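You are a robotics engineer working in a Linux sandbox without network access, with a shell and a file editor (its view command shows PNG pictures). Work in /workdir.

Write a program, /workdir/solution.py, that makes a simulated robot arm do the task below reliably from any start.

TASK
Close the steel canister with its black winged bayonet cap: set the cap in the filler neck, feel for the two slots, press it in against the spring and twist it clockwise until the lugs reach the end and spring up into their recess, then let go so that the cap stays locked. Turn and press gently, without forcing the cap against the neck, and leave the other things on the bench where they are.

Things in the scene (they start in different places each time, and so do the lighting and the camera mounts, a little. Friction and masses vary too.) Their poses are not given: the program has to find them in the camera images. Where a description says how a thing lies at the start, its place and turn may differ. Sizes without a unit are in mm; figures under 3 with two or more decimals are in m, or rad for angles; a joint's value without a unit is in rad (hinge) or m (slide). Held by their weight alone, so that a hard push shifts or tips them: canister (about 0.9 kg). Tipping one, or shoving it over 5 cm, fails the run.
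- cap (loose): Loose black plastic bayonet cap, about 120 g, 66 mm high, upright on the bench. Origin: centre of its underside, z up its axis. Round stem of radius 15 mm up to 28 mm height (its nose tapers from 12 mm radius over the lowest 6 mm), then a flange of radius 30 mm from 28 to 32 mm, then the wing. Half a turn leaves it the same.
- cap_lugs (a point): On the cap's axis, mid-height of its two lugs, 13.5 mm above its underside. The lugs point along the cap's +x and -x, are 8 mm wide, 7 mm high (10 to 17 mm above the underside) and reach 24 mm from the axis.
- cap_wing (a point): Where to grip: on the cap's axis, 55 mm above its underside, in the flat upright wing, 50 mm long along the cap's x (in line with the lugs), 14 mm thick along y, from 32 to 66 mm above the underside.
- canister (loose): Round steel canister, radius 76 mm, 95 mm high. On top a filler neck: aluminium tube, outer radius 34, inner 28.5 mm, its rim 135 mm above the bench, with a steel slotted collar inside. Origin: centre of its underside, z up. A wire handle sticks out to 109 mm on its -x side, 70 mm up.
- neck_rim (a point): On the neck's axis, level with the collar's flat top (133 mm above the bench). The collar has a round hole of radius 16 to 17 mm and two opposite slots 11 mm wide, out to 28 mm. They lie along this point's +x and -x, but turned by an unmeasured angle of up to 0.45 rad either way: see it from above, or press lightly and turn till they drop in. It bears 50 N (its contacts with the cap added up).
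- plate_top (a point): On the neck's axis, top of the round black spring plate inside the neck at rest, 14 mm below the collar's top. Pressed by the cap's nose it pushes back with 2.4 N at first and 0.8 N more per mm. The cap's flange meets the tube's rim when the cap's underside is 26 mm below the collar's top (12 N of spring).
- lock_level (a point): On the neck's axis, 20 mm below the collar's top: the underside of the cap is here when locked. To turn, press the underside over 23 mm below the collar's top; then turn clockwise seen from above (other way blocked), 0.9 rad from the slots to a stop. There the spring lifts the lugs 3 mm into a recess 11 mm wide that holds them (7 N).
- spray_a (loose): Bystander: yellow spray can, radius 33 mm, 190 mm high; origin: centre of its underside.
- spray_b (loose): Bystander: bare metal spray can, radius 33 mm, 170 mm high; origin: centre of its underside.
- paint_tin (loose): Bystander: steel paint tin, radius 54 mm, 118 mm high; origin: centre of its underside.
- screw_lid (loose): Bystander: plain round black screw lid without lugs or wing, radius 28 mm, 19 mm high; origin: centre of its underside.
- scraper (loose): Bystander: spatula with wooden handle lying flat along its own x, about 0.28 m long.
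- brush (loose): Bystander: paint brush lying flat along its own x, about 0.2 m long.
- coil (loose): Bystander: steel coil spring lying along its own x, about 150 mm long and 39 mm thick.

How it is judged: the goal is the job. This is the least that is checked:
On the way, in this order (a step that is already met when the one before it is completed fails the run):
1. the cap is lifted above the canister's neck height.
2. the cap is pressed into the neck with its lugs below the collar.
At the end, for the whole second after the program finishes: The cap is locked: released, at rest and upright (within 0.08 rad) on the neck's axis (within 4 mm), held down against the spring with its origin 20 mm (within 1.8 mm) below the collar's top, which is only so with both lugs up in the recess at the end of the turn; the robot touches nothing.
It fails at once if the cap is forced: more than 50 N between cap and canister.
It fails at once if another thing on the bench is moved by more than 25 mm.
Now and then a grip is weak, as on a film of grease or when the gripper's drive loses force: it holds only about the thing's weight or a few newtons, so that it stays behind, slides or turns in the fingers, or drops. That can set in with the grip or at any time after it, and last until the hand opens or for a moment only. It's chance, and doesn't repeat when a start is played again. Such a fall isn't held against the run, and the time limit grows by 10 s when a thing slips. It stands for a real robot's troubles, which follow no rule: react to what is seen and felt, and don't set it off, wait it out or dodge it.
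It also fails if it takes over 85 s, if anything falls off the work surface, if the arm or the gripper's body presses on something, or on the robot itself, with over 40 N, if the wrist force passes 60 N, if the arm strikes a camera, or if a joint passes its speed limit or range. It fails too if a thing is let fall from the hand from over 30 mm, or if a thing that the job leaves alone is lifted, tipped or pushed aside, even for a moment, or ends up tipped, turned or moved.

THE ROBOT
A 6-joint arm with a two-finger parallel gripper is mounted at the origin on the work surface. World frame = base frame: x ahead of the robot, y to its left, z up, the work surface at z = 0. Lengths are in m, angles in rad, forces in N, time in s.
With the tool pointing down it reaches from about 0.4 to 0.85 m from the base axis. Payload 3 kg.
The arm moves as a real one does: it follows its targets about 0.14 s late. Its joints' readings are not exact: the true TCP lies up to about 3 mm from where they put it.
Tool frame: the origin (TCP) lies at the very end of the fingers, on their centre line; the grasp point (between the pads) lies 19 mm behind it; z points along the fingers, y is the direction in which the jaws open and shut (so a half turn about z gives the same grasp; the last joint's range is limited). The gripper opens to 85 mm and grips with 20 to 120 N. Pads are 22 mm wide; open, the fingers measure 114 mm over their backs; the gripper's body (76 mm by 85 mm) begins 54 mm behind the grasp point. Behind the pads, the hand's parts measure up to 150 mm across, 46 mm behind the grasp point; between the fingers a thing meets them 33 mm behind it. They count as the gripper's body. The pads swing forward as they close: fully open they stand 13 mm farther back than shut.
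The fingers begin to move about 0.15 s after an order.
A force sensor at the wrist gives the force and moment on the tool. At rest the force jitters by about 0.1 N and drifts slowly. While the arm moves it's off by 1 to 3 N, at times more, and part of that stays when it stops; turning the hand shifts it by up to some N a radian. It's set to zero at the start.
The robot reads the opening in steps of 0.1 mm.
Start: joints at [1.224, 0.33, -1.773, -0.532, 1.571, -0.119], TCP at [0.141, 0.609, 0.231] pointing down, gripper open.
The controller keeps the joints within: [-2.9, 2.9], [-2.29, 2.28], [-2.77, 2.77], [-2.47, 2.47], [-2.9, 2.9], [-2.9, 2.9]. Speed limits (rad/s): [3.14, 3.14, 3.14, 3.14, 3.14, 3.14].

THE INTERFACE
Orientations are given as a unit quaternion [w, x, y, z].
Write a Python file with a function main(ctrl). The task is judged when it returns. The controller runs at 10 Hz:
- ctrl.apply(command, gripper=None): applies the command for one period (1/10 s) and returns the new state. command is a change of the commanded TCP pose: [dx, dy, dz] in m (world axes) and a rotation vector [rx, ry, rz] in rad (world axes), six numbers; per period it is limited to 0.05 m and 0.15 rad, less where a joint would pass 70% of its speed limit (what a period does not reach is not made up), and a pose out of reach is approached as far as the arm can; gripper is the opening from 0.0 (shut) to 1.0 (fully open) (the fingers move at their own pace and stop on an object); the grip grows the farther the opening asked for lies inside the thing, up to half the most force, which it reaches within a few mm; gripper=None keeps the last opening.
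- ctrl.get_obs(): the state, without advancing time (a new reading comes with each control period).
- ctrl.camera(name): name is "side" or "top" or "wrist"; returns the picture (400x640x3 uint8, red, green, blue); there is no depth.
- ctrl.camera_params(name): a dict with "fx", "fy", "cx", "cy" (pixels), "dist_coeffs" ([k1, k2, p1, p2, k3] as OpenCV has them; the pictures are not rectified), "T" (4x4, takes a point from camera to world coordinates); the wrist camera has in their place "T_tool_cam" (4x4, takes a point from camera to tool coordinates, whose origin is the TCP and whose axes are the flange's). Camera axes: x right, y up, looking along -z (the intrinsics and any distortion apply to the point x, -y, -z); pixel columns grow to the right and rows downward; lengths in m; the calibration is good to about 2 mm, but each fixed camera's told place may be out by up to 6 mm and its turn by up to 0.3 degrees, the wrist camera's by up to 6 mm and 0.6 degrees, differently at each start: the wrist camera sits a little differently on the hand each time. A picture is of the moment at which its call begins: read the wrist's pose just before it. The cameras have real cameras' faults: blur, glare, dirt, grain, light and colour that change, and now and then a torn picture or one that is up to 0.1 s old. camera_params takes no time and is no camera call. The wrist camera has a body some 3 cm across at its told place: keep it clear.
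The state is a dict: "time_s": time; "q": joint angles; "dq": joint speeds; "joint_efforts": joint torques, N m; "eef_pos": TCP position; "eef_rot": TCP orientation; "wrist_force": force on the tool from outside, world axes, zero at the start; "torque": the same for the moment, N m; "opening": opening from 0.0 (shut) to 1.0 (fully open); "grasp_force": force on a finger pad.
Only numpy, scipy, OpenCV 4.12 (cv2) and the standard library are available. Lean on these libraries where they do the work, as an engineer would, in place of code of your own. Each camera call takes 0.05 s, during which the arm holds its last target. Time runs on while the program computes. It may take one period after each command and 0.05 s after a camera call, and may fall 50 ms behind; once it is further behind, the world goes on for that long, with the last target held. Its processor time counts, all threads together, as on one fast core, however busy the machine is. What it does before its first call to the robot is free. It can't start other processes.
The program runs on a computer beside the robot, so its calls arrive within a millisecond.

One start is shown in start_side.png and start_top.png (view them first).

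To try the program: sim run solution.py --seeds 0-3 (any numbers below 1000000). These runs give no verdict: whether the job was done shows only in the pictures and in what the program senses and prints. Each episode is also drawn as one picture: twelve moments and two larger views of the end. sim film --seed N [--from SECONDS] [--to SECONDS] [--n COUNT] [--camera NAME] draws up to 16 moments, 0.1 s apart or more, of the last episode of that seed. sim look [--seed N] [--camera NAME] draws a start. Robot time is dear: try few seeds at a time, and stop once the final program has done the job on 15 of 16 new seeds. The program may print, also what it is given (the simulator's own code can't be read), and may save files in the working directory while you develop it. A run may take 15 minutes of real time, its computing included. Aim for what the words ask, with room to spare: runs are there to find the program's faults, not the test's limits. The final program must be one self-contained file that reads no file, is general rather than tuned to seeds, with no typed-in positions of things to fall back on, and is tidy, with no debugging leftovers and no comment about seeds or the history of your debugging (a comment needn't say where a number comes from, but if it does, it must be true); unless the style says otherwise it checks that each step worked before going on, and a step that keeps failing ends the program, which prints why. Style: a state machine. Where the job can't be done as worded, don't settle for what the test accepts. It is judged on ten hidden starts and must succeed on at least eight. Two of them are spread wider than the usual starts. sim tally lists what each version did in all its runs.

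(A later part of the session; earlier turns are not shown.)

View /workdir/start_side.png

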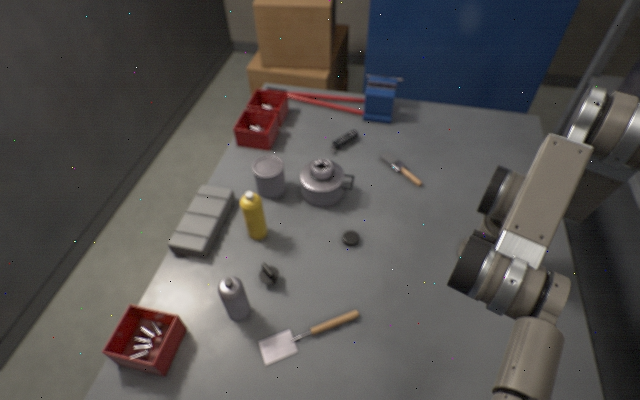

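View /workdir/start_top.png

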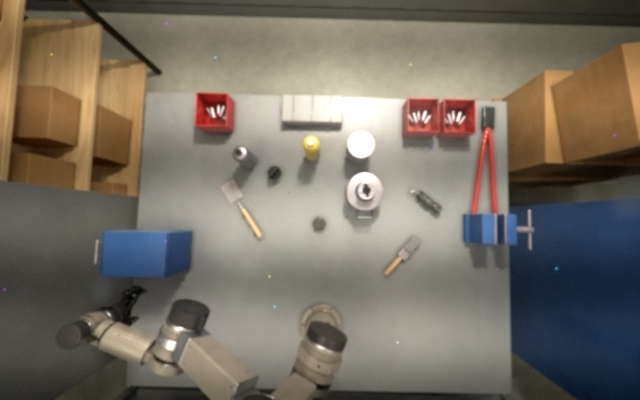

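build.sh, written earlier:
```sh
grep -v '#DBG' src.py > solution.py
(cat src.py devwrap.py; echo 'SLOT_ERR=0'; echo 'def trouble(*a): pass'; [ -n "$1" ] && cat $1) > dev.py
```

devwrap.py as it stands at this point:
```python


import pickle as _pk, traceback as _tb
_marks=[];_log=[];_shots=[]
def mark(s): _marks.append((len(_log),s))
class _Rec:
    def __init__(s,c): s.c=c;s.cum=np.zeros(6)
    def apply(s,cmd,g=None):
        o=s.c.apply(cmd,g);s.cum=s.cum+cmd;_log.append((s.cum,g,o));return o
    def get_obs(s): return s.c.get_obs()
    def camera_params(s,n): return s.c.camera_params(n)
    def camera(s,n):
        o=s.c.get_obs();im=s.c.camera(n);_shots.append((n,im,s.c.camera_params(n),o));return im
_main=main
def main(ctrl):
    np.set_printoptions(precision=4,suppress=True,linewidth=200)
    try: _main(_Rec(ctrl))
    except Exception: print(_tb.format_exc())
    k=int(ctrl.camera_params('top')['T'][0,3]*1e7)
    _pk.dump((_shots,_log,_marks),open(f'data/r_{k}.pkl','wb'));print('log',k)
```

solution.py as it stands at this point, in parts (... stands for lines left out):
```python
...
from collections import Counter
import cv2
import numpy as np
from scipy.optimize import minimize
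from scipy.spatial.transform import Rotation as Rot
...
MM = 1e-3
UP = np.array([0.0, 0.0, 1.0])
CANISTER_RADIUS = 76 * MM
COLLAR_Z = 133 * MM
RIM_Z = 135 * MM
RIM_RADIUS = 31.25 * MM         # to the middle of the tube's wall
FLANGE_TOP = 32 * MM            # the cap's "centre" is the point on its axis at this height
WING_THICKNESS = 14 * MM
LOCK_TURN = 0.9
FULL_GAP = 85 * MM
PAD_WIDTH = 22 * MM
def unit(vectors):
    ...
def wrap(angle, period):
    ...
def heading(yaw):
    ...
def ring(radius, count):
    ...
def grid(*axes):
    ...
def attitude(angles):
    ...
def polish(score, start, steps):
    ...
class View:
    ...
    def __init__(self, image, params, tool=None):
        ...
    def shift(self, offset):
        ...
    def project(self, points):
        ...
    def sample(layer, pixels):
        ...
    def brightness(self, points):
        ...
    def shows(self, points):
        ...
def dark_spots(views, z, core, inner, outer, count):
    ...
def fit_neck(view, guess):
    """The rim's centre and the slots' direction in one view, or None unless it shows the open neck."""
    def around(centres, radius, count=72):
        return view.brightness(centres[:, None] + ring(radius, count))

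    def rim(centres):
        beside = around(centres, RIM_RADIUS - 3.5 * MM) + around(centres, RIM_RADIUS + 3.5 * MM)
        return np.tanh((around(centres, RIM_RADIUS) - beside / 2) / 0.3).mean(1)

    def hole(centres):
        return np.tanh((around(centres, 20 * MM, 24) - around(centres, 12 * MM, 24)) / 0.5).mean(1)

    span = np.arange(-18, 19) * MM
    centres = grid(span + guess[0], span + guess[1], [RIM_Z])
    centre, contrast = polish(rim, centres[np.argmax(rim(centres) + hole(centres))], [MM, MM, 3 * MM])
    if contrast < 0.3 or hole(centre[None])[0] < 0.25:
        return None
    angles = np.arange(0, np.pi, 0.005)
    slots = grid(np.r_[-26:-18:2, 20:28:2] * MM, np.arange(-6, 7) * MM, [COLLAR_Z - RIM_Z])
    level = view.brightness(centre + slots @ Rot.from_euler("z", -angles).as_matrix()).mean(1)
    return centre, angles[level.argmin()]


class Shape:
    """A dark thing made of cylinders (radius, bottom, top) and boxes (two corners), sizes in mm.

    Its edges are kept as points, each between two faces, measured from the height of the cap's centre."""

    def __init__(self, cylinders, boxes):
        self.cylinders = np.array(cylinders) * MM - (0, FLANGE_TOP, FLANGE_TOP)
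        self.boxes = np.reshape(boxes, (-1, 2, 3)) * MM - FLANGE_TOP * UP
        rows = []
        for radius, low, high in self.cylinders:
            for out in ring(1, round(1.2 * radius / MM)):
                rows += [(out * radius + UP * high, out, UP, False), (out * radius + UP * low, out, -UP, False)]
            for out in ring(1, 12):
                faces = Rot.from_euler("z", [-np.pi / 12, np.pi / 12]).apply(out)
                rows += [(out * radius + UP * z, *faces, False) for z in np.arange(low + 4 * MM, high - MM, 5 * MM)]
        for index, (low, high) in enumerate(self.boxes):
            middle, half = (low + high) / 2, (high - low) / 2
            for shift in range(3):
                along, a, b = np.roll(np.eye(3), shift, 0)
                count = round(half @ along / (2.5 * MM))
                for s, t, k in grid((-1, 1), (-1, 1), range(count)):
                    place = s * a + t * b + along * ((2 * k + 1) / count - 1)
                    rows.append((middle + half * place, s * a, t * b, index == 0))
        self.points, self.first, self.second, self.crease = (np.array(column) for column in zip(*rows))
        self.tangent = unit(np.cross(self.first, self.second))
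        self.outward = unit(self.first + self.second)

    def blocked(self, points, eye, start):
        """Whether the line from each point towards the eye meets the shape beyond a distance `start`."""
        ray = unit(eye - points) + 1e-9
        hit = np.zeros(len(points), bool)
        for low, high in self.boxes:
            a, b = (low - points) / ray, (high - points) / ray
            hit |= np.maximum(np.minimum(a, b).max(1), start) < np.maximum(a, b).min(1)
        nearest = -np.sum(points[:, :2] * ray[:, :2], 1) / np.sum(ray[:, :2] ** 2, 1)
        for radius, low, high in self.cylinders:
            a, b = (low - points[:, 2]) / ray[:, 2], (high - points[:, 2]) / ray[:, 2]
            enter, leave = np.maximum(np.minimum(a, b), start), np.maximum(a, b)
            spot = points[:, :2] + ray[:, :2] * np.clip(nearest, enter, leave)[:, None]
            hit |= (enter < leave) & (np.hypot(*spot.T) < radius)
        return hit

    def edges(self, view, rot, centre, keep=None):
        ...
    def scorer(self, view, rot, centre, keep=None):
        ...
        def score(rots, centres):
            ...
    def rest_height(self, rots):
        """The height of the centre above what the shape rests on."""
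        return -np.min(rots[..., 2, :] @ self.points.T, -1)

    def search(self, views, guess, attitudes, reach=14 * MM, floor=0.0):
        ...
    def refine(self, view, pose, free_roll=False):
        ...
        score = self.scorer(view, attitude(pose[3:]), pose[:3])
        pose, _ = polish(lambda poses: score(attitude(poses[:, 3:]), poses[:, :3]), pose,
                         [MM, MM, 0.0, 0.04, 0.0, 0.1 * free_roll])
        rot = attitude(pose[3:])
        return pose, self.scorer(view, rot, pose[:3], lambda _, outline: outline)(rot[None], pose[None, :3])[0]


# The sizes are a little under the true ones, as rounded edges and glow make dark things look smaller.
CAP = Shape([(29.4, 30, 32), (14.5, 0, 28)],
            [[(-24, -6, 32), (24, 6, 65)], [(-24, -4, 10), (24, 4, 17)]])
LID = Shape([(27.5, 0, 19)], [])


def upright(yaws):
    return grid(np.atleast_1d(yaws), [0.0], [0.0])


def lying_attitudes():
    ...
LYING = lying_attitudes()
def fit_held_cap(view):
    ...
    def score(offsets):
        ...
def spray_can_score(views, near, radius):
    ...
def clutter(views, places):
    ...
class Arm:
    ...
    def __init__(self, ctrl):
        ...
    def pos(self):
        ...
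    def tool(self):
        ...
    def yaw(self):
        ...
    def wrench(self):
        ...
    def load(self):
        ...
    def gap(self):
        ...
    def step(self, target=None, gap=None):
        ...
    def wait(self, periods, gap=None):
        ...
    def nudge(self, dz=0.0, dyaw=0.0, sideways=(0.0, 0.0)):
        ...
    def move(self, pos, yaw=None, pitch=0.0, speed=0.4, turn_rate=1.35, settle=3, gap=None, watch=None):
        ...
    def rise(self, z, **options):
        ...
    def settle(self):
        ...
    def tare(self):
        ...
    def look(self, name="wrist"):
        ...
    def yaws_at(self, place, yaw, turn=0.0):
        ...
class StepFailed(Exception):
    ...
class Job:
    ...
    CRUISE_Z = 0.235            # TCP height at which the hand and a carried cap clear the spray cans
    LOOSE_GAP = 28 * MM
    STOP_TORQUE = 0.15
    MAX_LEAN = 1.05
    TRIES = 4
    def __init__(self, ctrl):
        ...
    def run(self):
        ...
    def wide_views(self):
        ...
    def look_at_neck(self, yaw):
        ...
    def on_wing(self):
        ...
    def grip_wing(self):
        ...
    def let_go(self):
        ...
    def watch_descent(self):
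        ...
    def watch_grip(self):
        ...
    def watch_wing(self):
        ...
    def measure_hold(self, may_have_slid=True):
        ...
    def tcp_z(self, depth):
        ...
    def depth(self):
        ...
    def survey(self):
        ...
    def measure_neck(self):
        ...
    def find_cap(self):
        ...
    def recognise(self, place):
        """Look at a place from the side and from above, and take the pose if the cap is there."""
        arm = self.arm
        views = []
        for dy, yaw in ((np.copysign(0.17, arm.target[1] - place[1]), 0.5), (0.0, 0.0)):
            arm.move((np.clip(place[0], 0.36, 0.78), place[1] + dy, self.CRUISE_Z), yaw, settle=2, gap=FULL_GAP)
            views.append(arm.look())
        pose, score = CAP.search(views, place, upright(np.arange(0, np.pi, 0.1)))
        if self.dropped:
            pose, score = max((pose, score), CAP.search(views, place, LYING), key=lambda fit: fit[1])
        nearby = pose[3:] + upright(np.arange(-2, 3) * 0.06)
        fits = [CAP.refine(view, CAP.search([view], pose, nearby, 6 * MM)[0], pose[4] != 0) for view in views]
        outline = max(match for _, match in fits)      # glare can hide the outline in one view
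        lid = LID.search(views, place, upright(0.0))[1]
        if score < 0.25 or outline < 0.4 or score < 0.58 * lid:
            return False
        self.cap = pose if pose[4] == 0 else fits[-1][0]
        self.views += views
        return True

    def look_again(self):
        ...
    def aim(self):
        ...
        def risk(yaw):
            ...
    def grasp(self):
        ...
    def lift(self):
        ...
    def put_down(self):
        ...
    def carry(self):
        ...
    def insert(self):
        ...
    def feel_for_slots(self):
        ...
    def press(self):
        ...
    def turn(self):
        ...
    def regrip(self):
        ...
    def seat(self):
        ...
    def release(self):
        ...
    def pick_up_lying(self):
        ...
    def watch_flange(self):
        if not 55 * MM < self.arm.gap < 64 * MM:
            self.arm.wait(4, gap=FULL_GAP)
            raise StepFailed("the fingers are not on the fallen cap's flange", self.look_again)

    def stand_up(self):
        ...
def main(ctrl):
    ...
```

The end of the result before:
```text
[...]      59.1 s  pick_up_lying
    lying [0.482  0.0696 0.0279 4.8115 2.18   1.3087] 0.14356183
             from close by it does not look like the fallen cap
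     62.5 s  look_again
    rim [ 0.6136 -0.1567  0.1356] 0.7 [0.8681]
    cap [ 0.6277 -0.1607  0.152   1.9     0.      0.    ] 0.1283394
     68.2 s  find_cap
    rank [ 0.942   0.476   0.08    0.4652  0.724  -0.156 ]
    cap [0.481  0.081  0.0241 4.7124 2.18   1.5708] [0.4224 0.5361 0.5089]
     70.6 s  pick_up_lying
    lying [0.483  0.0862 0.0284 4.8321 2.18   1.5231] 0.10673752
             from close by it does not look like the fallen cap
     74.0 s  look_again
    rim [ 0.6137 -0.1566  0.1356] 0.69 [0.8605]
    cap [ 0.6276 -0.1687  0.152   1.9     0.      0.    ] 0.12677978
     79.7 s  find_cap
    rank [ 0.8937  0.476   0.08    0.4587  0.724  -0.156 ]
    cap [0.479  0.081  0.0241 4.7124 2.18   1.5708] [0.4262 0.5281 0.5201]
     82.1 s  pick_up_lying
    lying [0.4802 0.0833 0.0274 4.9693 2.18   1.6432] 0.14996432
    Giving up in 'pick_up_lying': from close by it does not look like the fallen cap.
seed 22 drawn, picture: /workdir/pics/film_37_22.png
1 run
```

```bash
cd /workdir; sim film --seed 22 --from 33 --to 51 --n 16 --camera side; sim film --seed 22 --from 33 --to 51 --n 16 --camera wrist; ls -laS data | head -3; du -sh data
```

```text
picture: /workdir/pics/part_0_22.png
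picture: /workdir/pics/part_1_22.png
total 927592
-rw-r--r-- 1 agent agent 67108864 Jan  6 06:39 r_4161800.pkl
-rw-r--r-- 1 agent agent 46389842 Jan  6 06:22 r_4225875.pkl
906M	data
```

View /workdir/pics/part_0_22.png

View /workdir/pics/part_1_22.png

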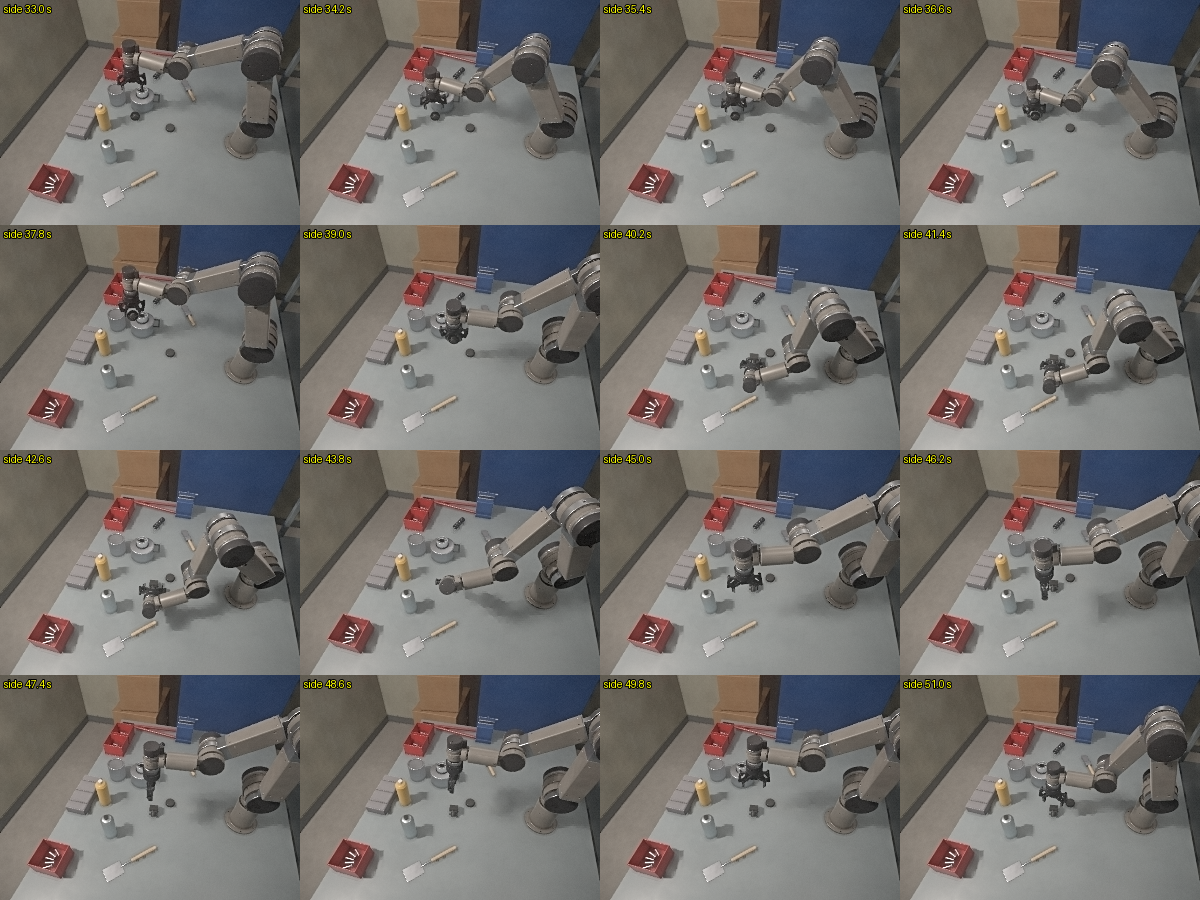

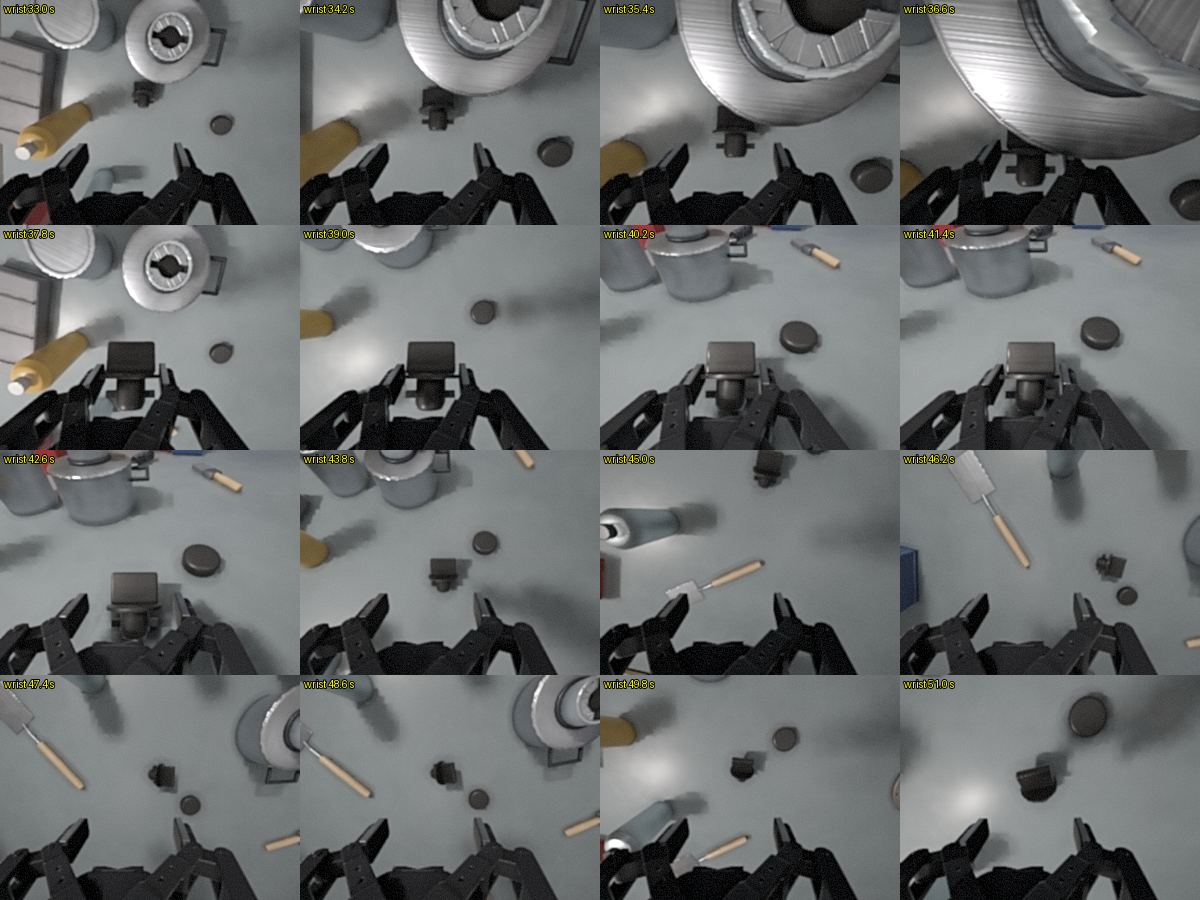

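```bash
cd /workdir; rm data/r_4161800.pkl data/s_* ; python3 - <<'E'
s=open('/workdir/src.py').read()
s=s.replace('''    """A dark thing made of cylinders (radius, bottom, top) and boxes (two corners), sizes in mm.
''','''    """A dark thing made of cylinders (radius, bottom, top) and boxes (two corners), sizes in mm.

    It rests on the corners of its boxes and on the given circles (radius, height).''').replace("(radius, height).\n    Its","(radius, height).\n    Its")
s=s.replace("def __init__(self, cylinders, boxes):","def __init__(self, cylinders, boxes, circles):")
s=s.replace('''        rows = []
        for radius, low, high in self.cylinders:
            for out in ring(1, round''','''        self.hull = np.vstack([ring(radius * MM, 36) + (z * MM - FLANGE_TOP) * UP for radius, z in circles]
                              + [grid(*box.T) for box in self.boxes])
        rows = []
        for radius, low, high in self.cylinders:
            for out in ring(1, round''')
s=s.replace("rots[..., 2, :] @ self.points.T","rots[..., 2, :] @ self.hull.T")
s=s.replace('''# The sizes are a little under the true ones, as rounded edges and glow make dark things look smaller.
CAP = Shape([(29.4, 30, 32), (14.5, 0, 28)],
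            [[(-24, -6, 32), (24, 6, 65)], [(-24, -4, 10), (24, 4, 17)]])
LID = Shape([(27.5, 0, 19)], [])''','''# Cylinders and wing are a little under their true sizes, as rounded edges and glow make dark things look smaller.
CAP = Shape(cylinders=[(29.4, 30, 32), (14.5, 2, 30)],
            boxes=[[(-24, -6, 32), (24, 6, 65)], [(-24, -4, 10), (24, 4, 17)]],
            circles=[(12, 0), (15, 6), (30, 28), (30, 32)])
LID = Shape(cylinders=[(27.5, 0, 19)], boxes=[], circles=[(28, 0)])''')
s=s.replace("55 * MM < self.arm.gap < 64","52 * MM < self.arm.gap < 64")
s=s.replace('''        for dy, yaw in ((np.copysign(0.17, arm.target[1] - place[1]), 0.5), (0.0, 0.0)):
            arm.move((np.clip(place[0], 0.36, 0.78), place[1] + dy, self.CRUISE_Z), yaw, settle=2, gap=FULL_GAP)
''','''        side = np.copysign(0.17, arm.target[1] - place[1])
        for dy, yaw in [(side, 0.5)] + [(-side, 0.0)] * self.dropped + [(0.0, 0.0)]:
            arm.move((np.clip(place[0], 0.36, 0.78), place[1] + dy, self.CRUISE_Z), yaw, settle=2, gap=FULL_GAP)
''')
s=s.replace("        pose, score = CAP.search(views, place, upright(np.arange(0, np.pi, 0.1)))\n","        keep(self, views, place) #DBG\n        pose, score = CAP.search(views, place, upright(np.arange(0, np.pi, 0.1)))\n")
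open('/workdir/src.py','w').write(s)
s=open('/workdir/devwrap.py').read()
s=s.replace("_shots.append((n,im,","_shots.append((n,cv2.cvtColor(im,cv2.COLOR_RGB2GRAY)[...,None],")
s=s.replace("_main=main","""_kept=[]
def keep(job,views,place):
    if job.dropped: _kept.append(([(v.image.astype(np.uint8),v.params,v.tool) for v in views],place,job.arm.camera_offset))
_main=main""").replace("print('log',k)","print('log',k)\n    if _kept:_pk.dump(_kept,open(f'data/k_{k}.pkl','wb'))")
open('/workdir/devwrap.py','w').write(s)
E
sed -n 168,176p src.py; cat > x2.py <<'E'
_done=[]
def trouble(job,where,v=None):
    a=job.arm
    if where=='carry' and not _done:
        _done.append(1)
        a.move((*(a.pos[:2]*.85+job.neck*.15),.235),settle=2);a.wait(4,gap=.03);a.wait(4,gap=0)
Job.TRIES=3
E
sh build.sh x2.py; sim run dev.py --seeds 22-25 > o.txt; grep -v -e rim -e hold -e pre -e drawn -e printed o.txt | cut -c1-150
```

```text
        self.hull = np.vstack([ring(radius * MM, 36) + (z * MM - FLANGE_TOP) * UP for radius, z in circles]
                              + [grid(*box.T) for box in self.boxes])
        rows = []
        for radius, low, high in self.cylinders:
            for out in ring(1, round(1.2 * radius / MM)):
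                rows += [(out * radius + UP * high, out, UP, False), (out * radius + UP * low, out, -UP, False)]
            for out in ring(1, 12):
                faces = Rot.from_euler("z", [-np.pi / 12, np.pi / 12]).apply(out)
                rows += [(out * radius + UP * z, *faces, False) for z in np.arange(low + 4 * MM, high - MM, 5 * MM)]
seed 22: stopped at 85.00 s: out of time (85.0 s, 3.94 s of it while the program computed)
  peaks (forces smoothed over 0.04 s; joint_speed as a share of its limit): {'wrist_N': 15.96, 'joint_speed': 0.51}
      0.0 s  survey
    neck [ 0.612  -0.156   0.7914]
      4.2 s  measure_neck
    calib [ 0.6136 -0.1571  0.0016  0.0003 -0.0039]
      9.5 s  find_cap
    rank [ 1.2611  0.572   0.14    0.4768  0.408  -0.016   0.7203  0.584  -0.428 ]
    cap [0.577 0.142 0.032 0.5   0.    0.   ] [0.4824 0.59   0.4802]
     12.2 s  aim
    aim [ 0.5756  0.1458  0.032  -2.7213  0.      0.    ] 0.39102495 0.341973
     15.8 s  grasp
     18.6 s  lift
     19.3 s  carry
             the cap has dropped from the fingers
     21.7 s  look_again
    cap [ 0.6276 -0.1631  0.152   1.8     0.      0.    ] 0.1266826
     28.6 s  find_cap
    rank [ 1.0978  0.616   0.024   0.466   0.724  -0.156 ]
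    cap [0.618  0.026  0.0243 5.3407 2.2    1.5708] [0.4182 0.7152 0.5037]
     32.5 s  pick_up_lying
    lying [0.6181 0.0283 0.0243 5.2519 2.2    1.6311] 0.51023334
    flange 0.056429449648711945 62.201828956604004 [ 0.1726 -0.8385  6.1808 -0.159  -0.0311 -0.0223]
     38.8 s  stand_up
    stand [0.48 0.06] 1.0 1.05 0.028967160246769923
    down [ 0.0001  0.0002 -0.    ] [-0.616   0.6552  2.8168 -0.3761  0.0029 -0.0705]
    cap [0.478  0.062  0.0274 4.7124 1.     1.5708] [0.4344 0.6628 0.5496]
             the cap still lies on its side
     51.1 s  pick_up_lying
    lying [0.4752 0.0636 0.0274 4.7744 1.     1.6302] 0.67101264
    flange 0.056314988290398126 61.87073349952698 [ 0.3963  0.7137  7.8775  0.1534 -0.1093  0.0474]
     57.7 s  stand_up
    stand [0.48 0.06] 1.0 1.0000000000000002 0.032
    down [0.0006 0.     0.0007] [-2.5345  0.636   9.9607 -1.4823  0.2734 -0.4234]
    cap [0.484 0.058 0.032 0.3   0.    0.   ] [0.5145 0.6894 0.5545]
     69.3 s  aim
    aim [0.4823 0.0584 0.032  0.3146 0.     0.    ] 0.4920788 0.6556737
     72.0 s  grasp
     74.8 s  lift
     75.5 s  carry
     79.1 s  insert
    in 0.01895049074748445 [-3.2262 -0.034   6.1945  0.0673  0.7177  0.0002]
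     83.7 s  turn
seed 23: ran (54.49 s, 1.84 s of it while the program computed)
  peaks (forces smoothed over 0.04 s; joint_speed as a share of its limit): {'wrist_N': 12.44, 'joint_speed': 0.52}
      0.0 s  survey
    neck [ 0.496 -0.236  0.791]
      4.2 s  measure_neck
    calib [ 0.4966 -0.2316  0.0015 -0.0003  0.003 ]
      9.4 s  find_cap
    rank [ 1.3177  0.604   0.224   0.7895  0.372   0.068   0.5912  0.576  -0.404 ]
    cap [0.611 0.226 0.032 0.4   0.    0.   ] [0.5725 0.7465 0.5824]
     12.3 s  aim
    aim [0.611  0.2271 0.032  0.4493 0.     0.    ] 0.5320562 0.74890625
     14.1 s  grasp
     16.9 s  lift
     17.6 s  carry
             the cap has dropped from the fingers
     19.9 s  look_again
    cap [ 0.5106 -0.2376  0.152   1.8     0.      0.    ] 0.15293787
     26.2 s  find_cap
    rank [1.2843 0.584  0.16  ]
    cap [0.59  0.158 0.032 0.4   0.    0.   ] [0.5291 0.7173 0.5716]
     30.2 s  aim
    aim [0.59   0.1594 0.032  0.4583 0.     0.    ] 0.54933846 0.7635539
     33.0 s  grasp
     35.8 s  lift
     36.5 s  carry
     40.5 s  insert
    in 0.017323479272749742 [-3.6201  1.8239  6.4268  0.3982  0.6944  0.0147]
     45.2 s  turn
    turned 0.963276442056443 0.024258048082240996 [-4.0228 -0.4271  9.9876 -0.0945  0.5378  0.1598]
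     48.5 s  seat
    seat 0.0033253836223353372 0.08394202856928312 [-4.3927  1.2382  9.6223  0.198   0.5787 -0.2488]
     51.4 s  release
    end [0. 0.] 0.8922690916385996 0.0 0.59077215
    The cap is locked.
    log 4344243
seed 24: stopped at 105.01 s: out of time (105.01 s, 4.49 s of it while the program computed)
  peaks (forces smoothed over 0.04 s; joint_speed as a share of its limit): {'wrist_N': 14.8, 'joint_speed': 0.65}
      0.0 s  survey
    neck [ 0.448  -0.252   0.6359]
      4.2 s  measure_neck
    calib [ 0.4493 -0.2507 -0.0045  0.0055 -0.0038]
      9.4 s  find_cap
    rank [ 0.9406  0.624   0.188   0.8628  0.352   0.076   0.7162  0.56   -0.368 ]
    cap [0.632 0.192 0.032 1.7   0.    0.   ] [0.3579 0.3599 0.3744]
    cap [0.361 0.075 0.032 2.9   0.    0.   ] [0.3607 0.5786 0.7235]
    cap [ 0.563 -0.358  0.032  1.     0.     0.   ] [0.212  0.0767 0.2532]
             the cap is nowhere to be seen
     17.8 s  look_again
    cap [ 0.4633 -0.2587  0.152   1.8     0.      0.    ] 0.1808036
     22.9 s  find_cap
    rank [ 0.8794  0.352   0.076   0.9401  0.628   0.184   0.7173  0.56   -0.368 ]
    cap [0.633 0.196 0.032 1.7   0.    0.   ] [0.4354 0.7121 0.5208]
     25.4 s  aim
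    aim [ 0.6293  0.1946  0.032  -1.5065  0.      0.    ] 0.4215965 0.22618175
     28.1 s  grasp
     30.9 s  lift
     31.6 s  carry
             the cap has dropped from the fingers
     34.0 s  look_again
    cap [ 0.4633 -0.2589  0.152   1.3     0.      0.    ] 0.17924616
     40.6 s  find_cap
    rank [0.9521 0.684  0.14  ]
    cap [0.684  0.144  0.0243 0.3142 2.2    1.5708] [0.3238 0.5459 0.3709]
     44.6 s  pick_up_lying
    lying [0.6823 0.1423 0.0261 0.0994 2.2    1.4192] 0.4260082
    flange 0.05620052693208431 62.35833406448364 [ 0.7978  0.5983  5.3839  0.1389 -0.169   0.0152]
     49.8 s  stand_up
    stand [0.5  0.16] 1.0 1.05 0.029009661343183318
    down [ 0.0001  0.0002 -0.0001] [-0.5166  0.0394  2.1109 -0.304  -0.0509 -0.0679]
    cap [0.498  0.164  0.0274 5.3407 1.     1.5708] [0.503  0.6372 0.4689]
             the cap still lies on its side
     62.7 s  pick_up_lying
    lying [0.4986 0.1636 0.0274 5.297  1.     1.4637] 0.6253669
    flange 0.056314988290398126 62.029523849487305 [ 0.2189  1.1706  6.7487  0.2092 -0.0363  0.0262]
     69.0 s  stand_up
    stand [0.5  0.16] 1.0 1.0000000000000002 0.032
    down [0.0001 0.0001 0.0051] [-1.5126 -0.0307  5.1966 -0.7508 -0.0626 -0.2009]
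    cap [0.496 0.158 0.032 0.1   0.    0.   ] [0.5429 0.7367 0.6099]
     80.3 s  aim
    aim [0.4955 0.1547 0.032  0.0453 0.     0.    ] 0.49002826 0.6645822
     82.6 s  grasp
     85.4 s  lift
     86.1 s  carry
     90.2 s  insert
    in 0.01376935543285443 [-2.7698 -1.0105  1.0173 -0.2255  0.6078 -0.0014]
     95.5 s  turn
    turned 0.9390229435333554 0.030957793626553654 [-2.7158 -1.3136 10.004  -0.2671  0.6661  0.1524]
     98.6 s  seat
             the lugs are not in the recess
    104.3 s  turn
    turned 0.7273817047257787 0.032082660233004046 [-2.0677 -1.7014 10.1327 -0.3715  0.611   0.1797]
             the turn jams after 0.73 rad
seed 25: stopped at 73.47 s: the force at the wrist passed 60 N (73.47 s, 3.68 s of it while the program computed)
  peaks (forces smoothed over 0.04 s; joint_speed as a share of its limit): {'wrist_N': 60.9, 'joint_speed': 0.69}
      0.0 s  survey
    neck [ 0.408  -0.3     0.6448]
      4.2 s  measure_neck
    calib [ 0.411  -0.3011  0.0024  0.0049 -0.0006]
      9.4 s  find_cap
    rank [ 1.2232  0.524   0.328   0.6407  0.332   0.052   0.7233  0.58   -0.364 ]
    cap [0.529 0.324 0.032 2.7   0.    0.   ] [0.5079 0.7068 0.647 ]
     12.8 s  aim
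    aim [0.5283 0.3244 0.032  2.6876 0.     0.    ] 0.49197575 0.73782235
     16.4 s  grasp
     19.2 s  lift
     19.9 s  carry
             the cap has dropped from the fingers
     22.5 s  look_again
    cap [ 0.425  -0.2891  0.152   2.7     0.      0.    ] 0.16203523
     30.2 s  find_cap
    rank [ 0.9161  0.368   0.12    0.619   0.384  -0.344 ]
    cap [0.374  0.11   0.0243 0.3142 2.2    1.5708] [0.4378 0.6978 0.4327]
     34.3 s  pick_up_lying
    lying [0.3752 0.1093 0.0246 0.3694 2.2    1.5478] 0.6084957
    flange 0.05654391100702576 61.35552406311035 [ 1.1724  0.0774 10.4166 -0.0968 -0.2642  0.0086]
     40.0 s  stand_up
    stand [0.48 0.16] 1.0 1.05 0.029009610070360764
    down [ 0.0038  0.0014 -0.0019] [-1.1191  3.4305  8.713  -1.0167 -0.3686  0.0089]
    cap [0.48   0.162  0.0274 5.0265 1.     1.5708] [0.4895 0.716  0.551 ]
             the cap still lies on its side
     51.8 s  pick_up_lying
    lying [0.4798 0.1605 0.0274 4.9554 1.     1.7968] 0.7803343
    flange 0.056887295081967215 62.308305501937866 [-0.1616  0.8969  6.2419  0.1327  0.0413  0.0297]
     58.2 s  stand_up
    stand [0.48 0.16] 1.0 1.0000000000000002 0.032
    down [ 0.0007 -0.0002 -0.0079] [-1.7543  0.2236  5.2189 -0.7132 -0.0458 -0.1919]
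    cap [0.48  0.17  0.032 0.5   0.    0.   ] [0.5294 0.7587 0.5924]
     68.8 s  aim
    aim [0.4795 0.17   0.032  0.5232 0.     0.    ] 0.648477 0.774615
     71.6 s  grasp
4 run
```

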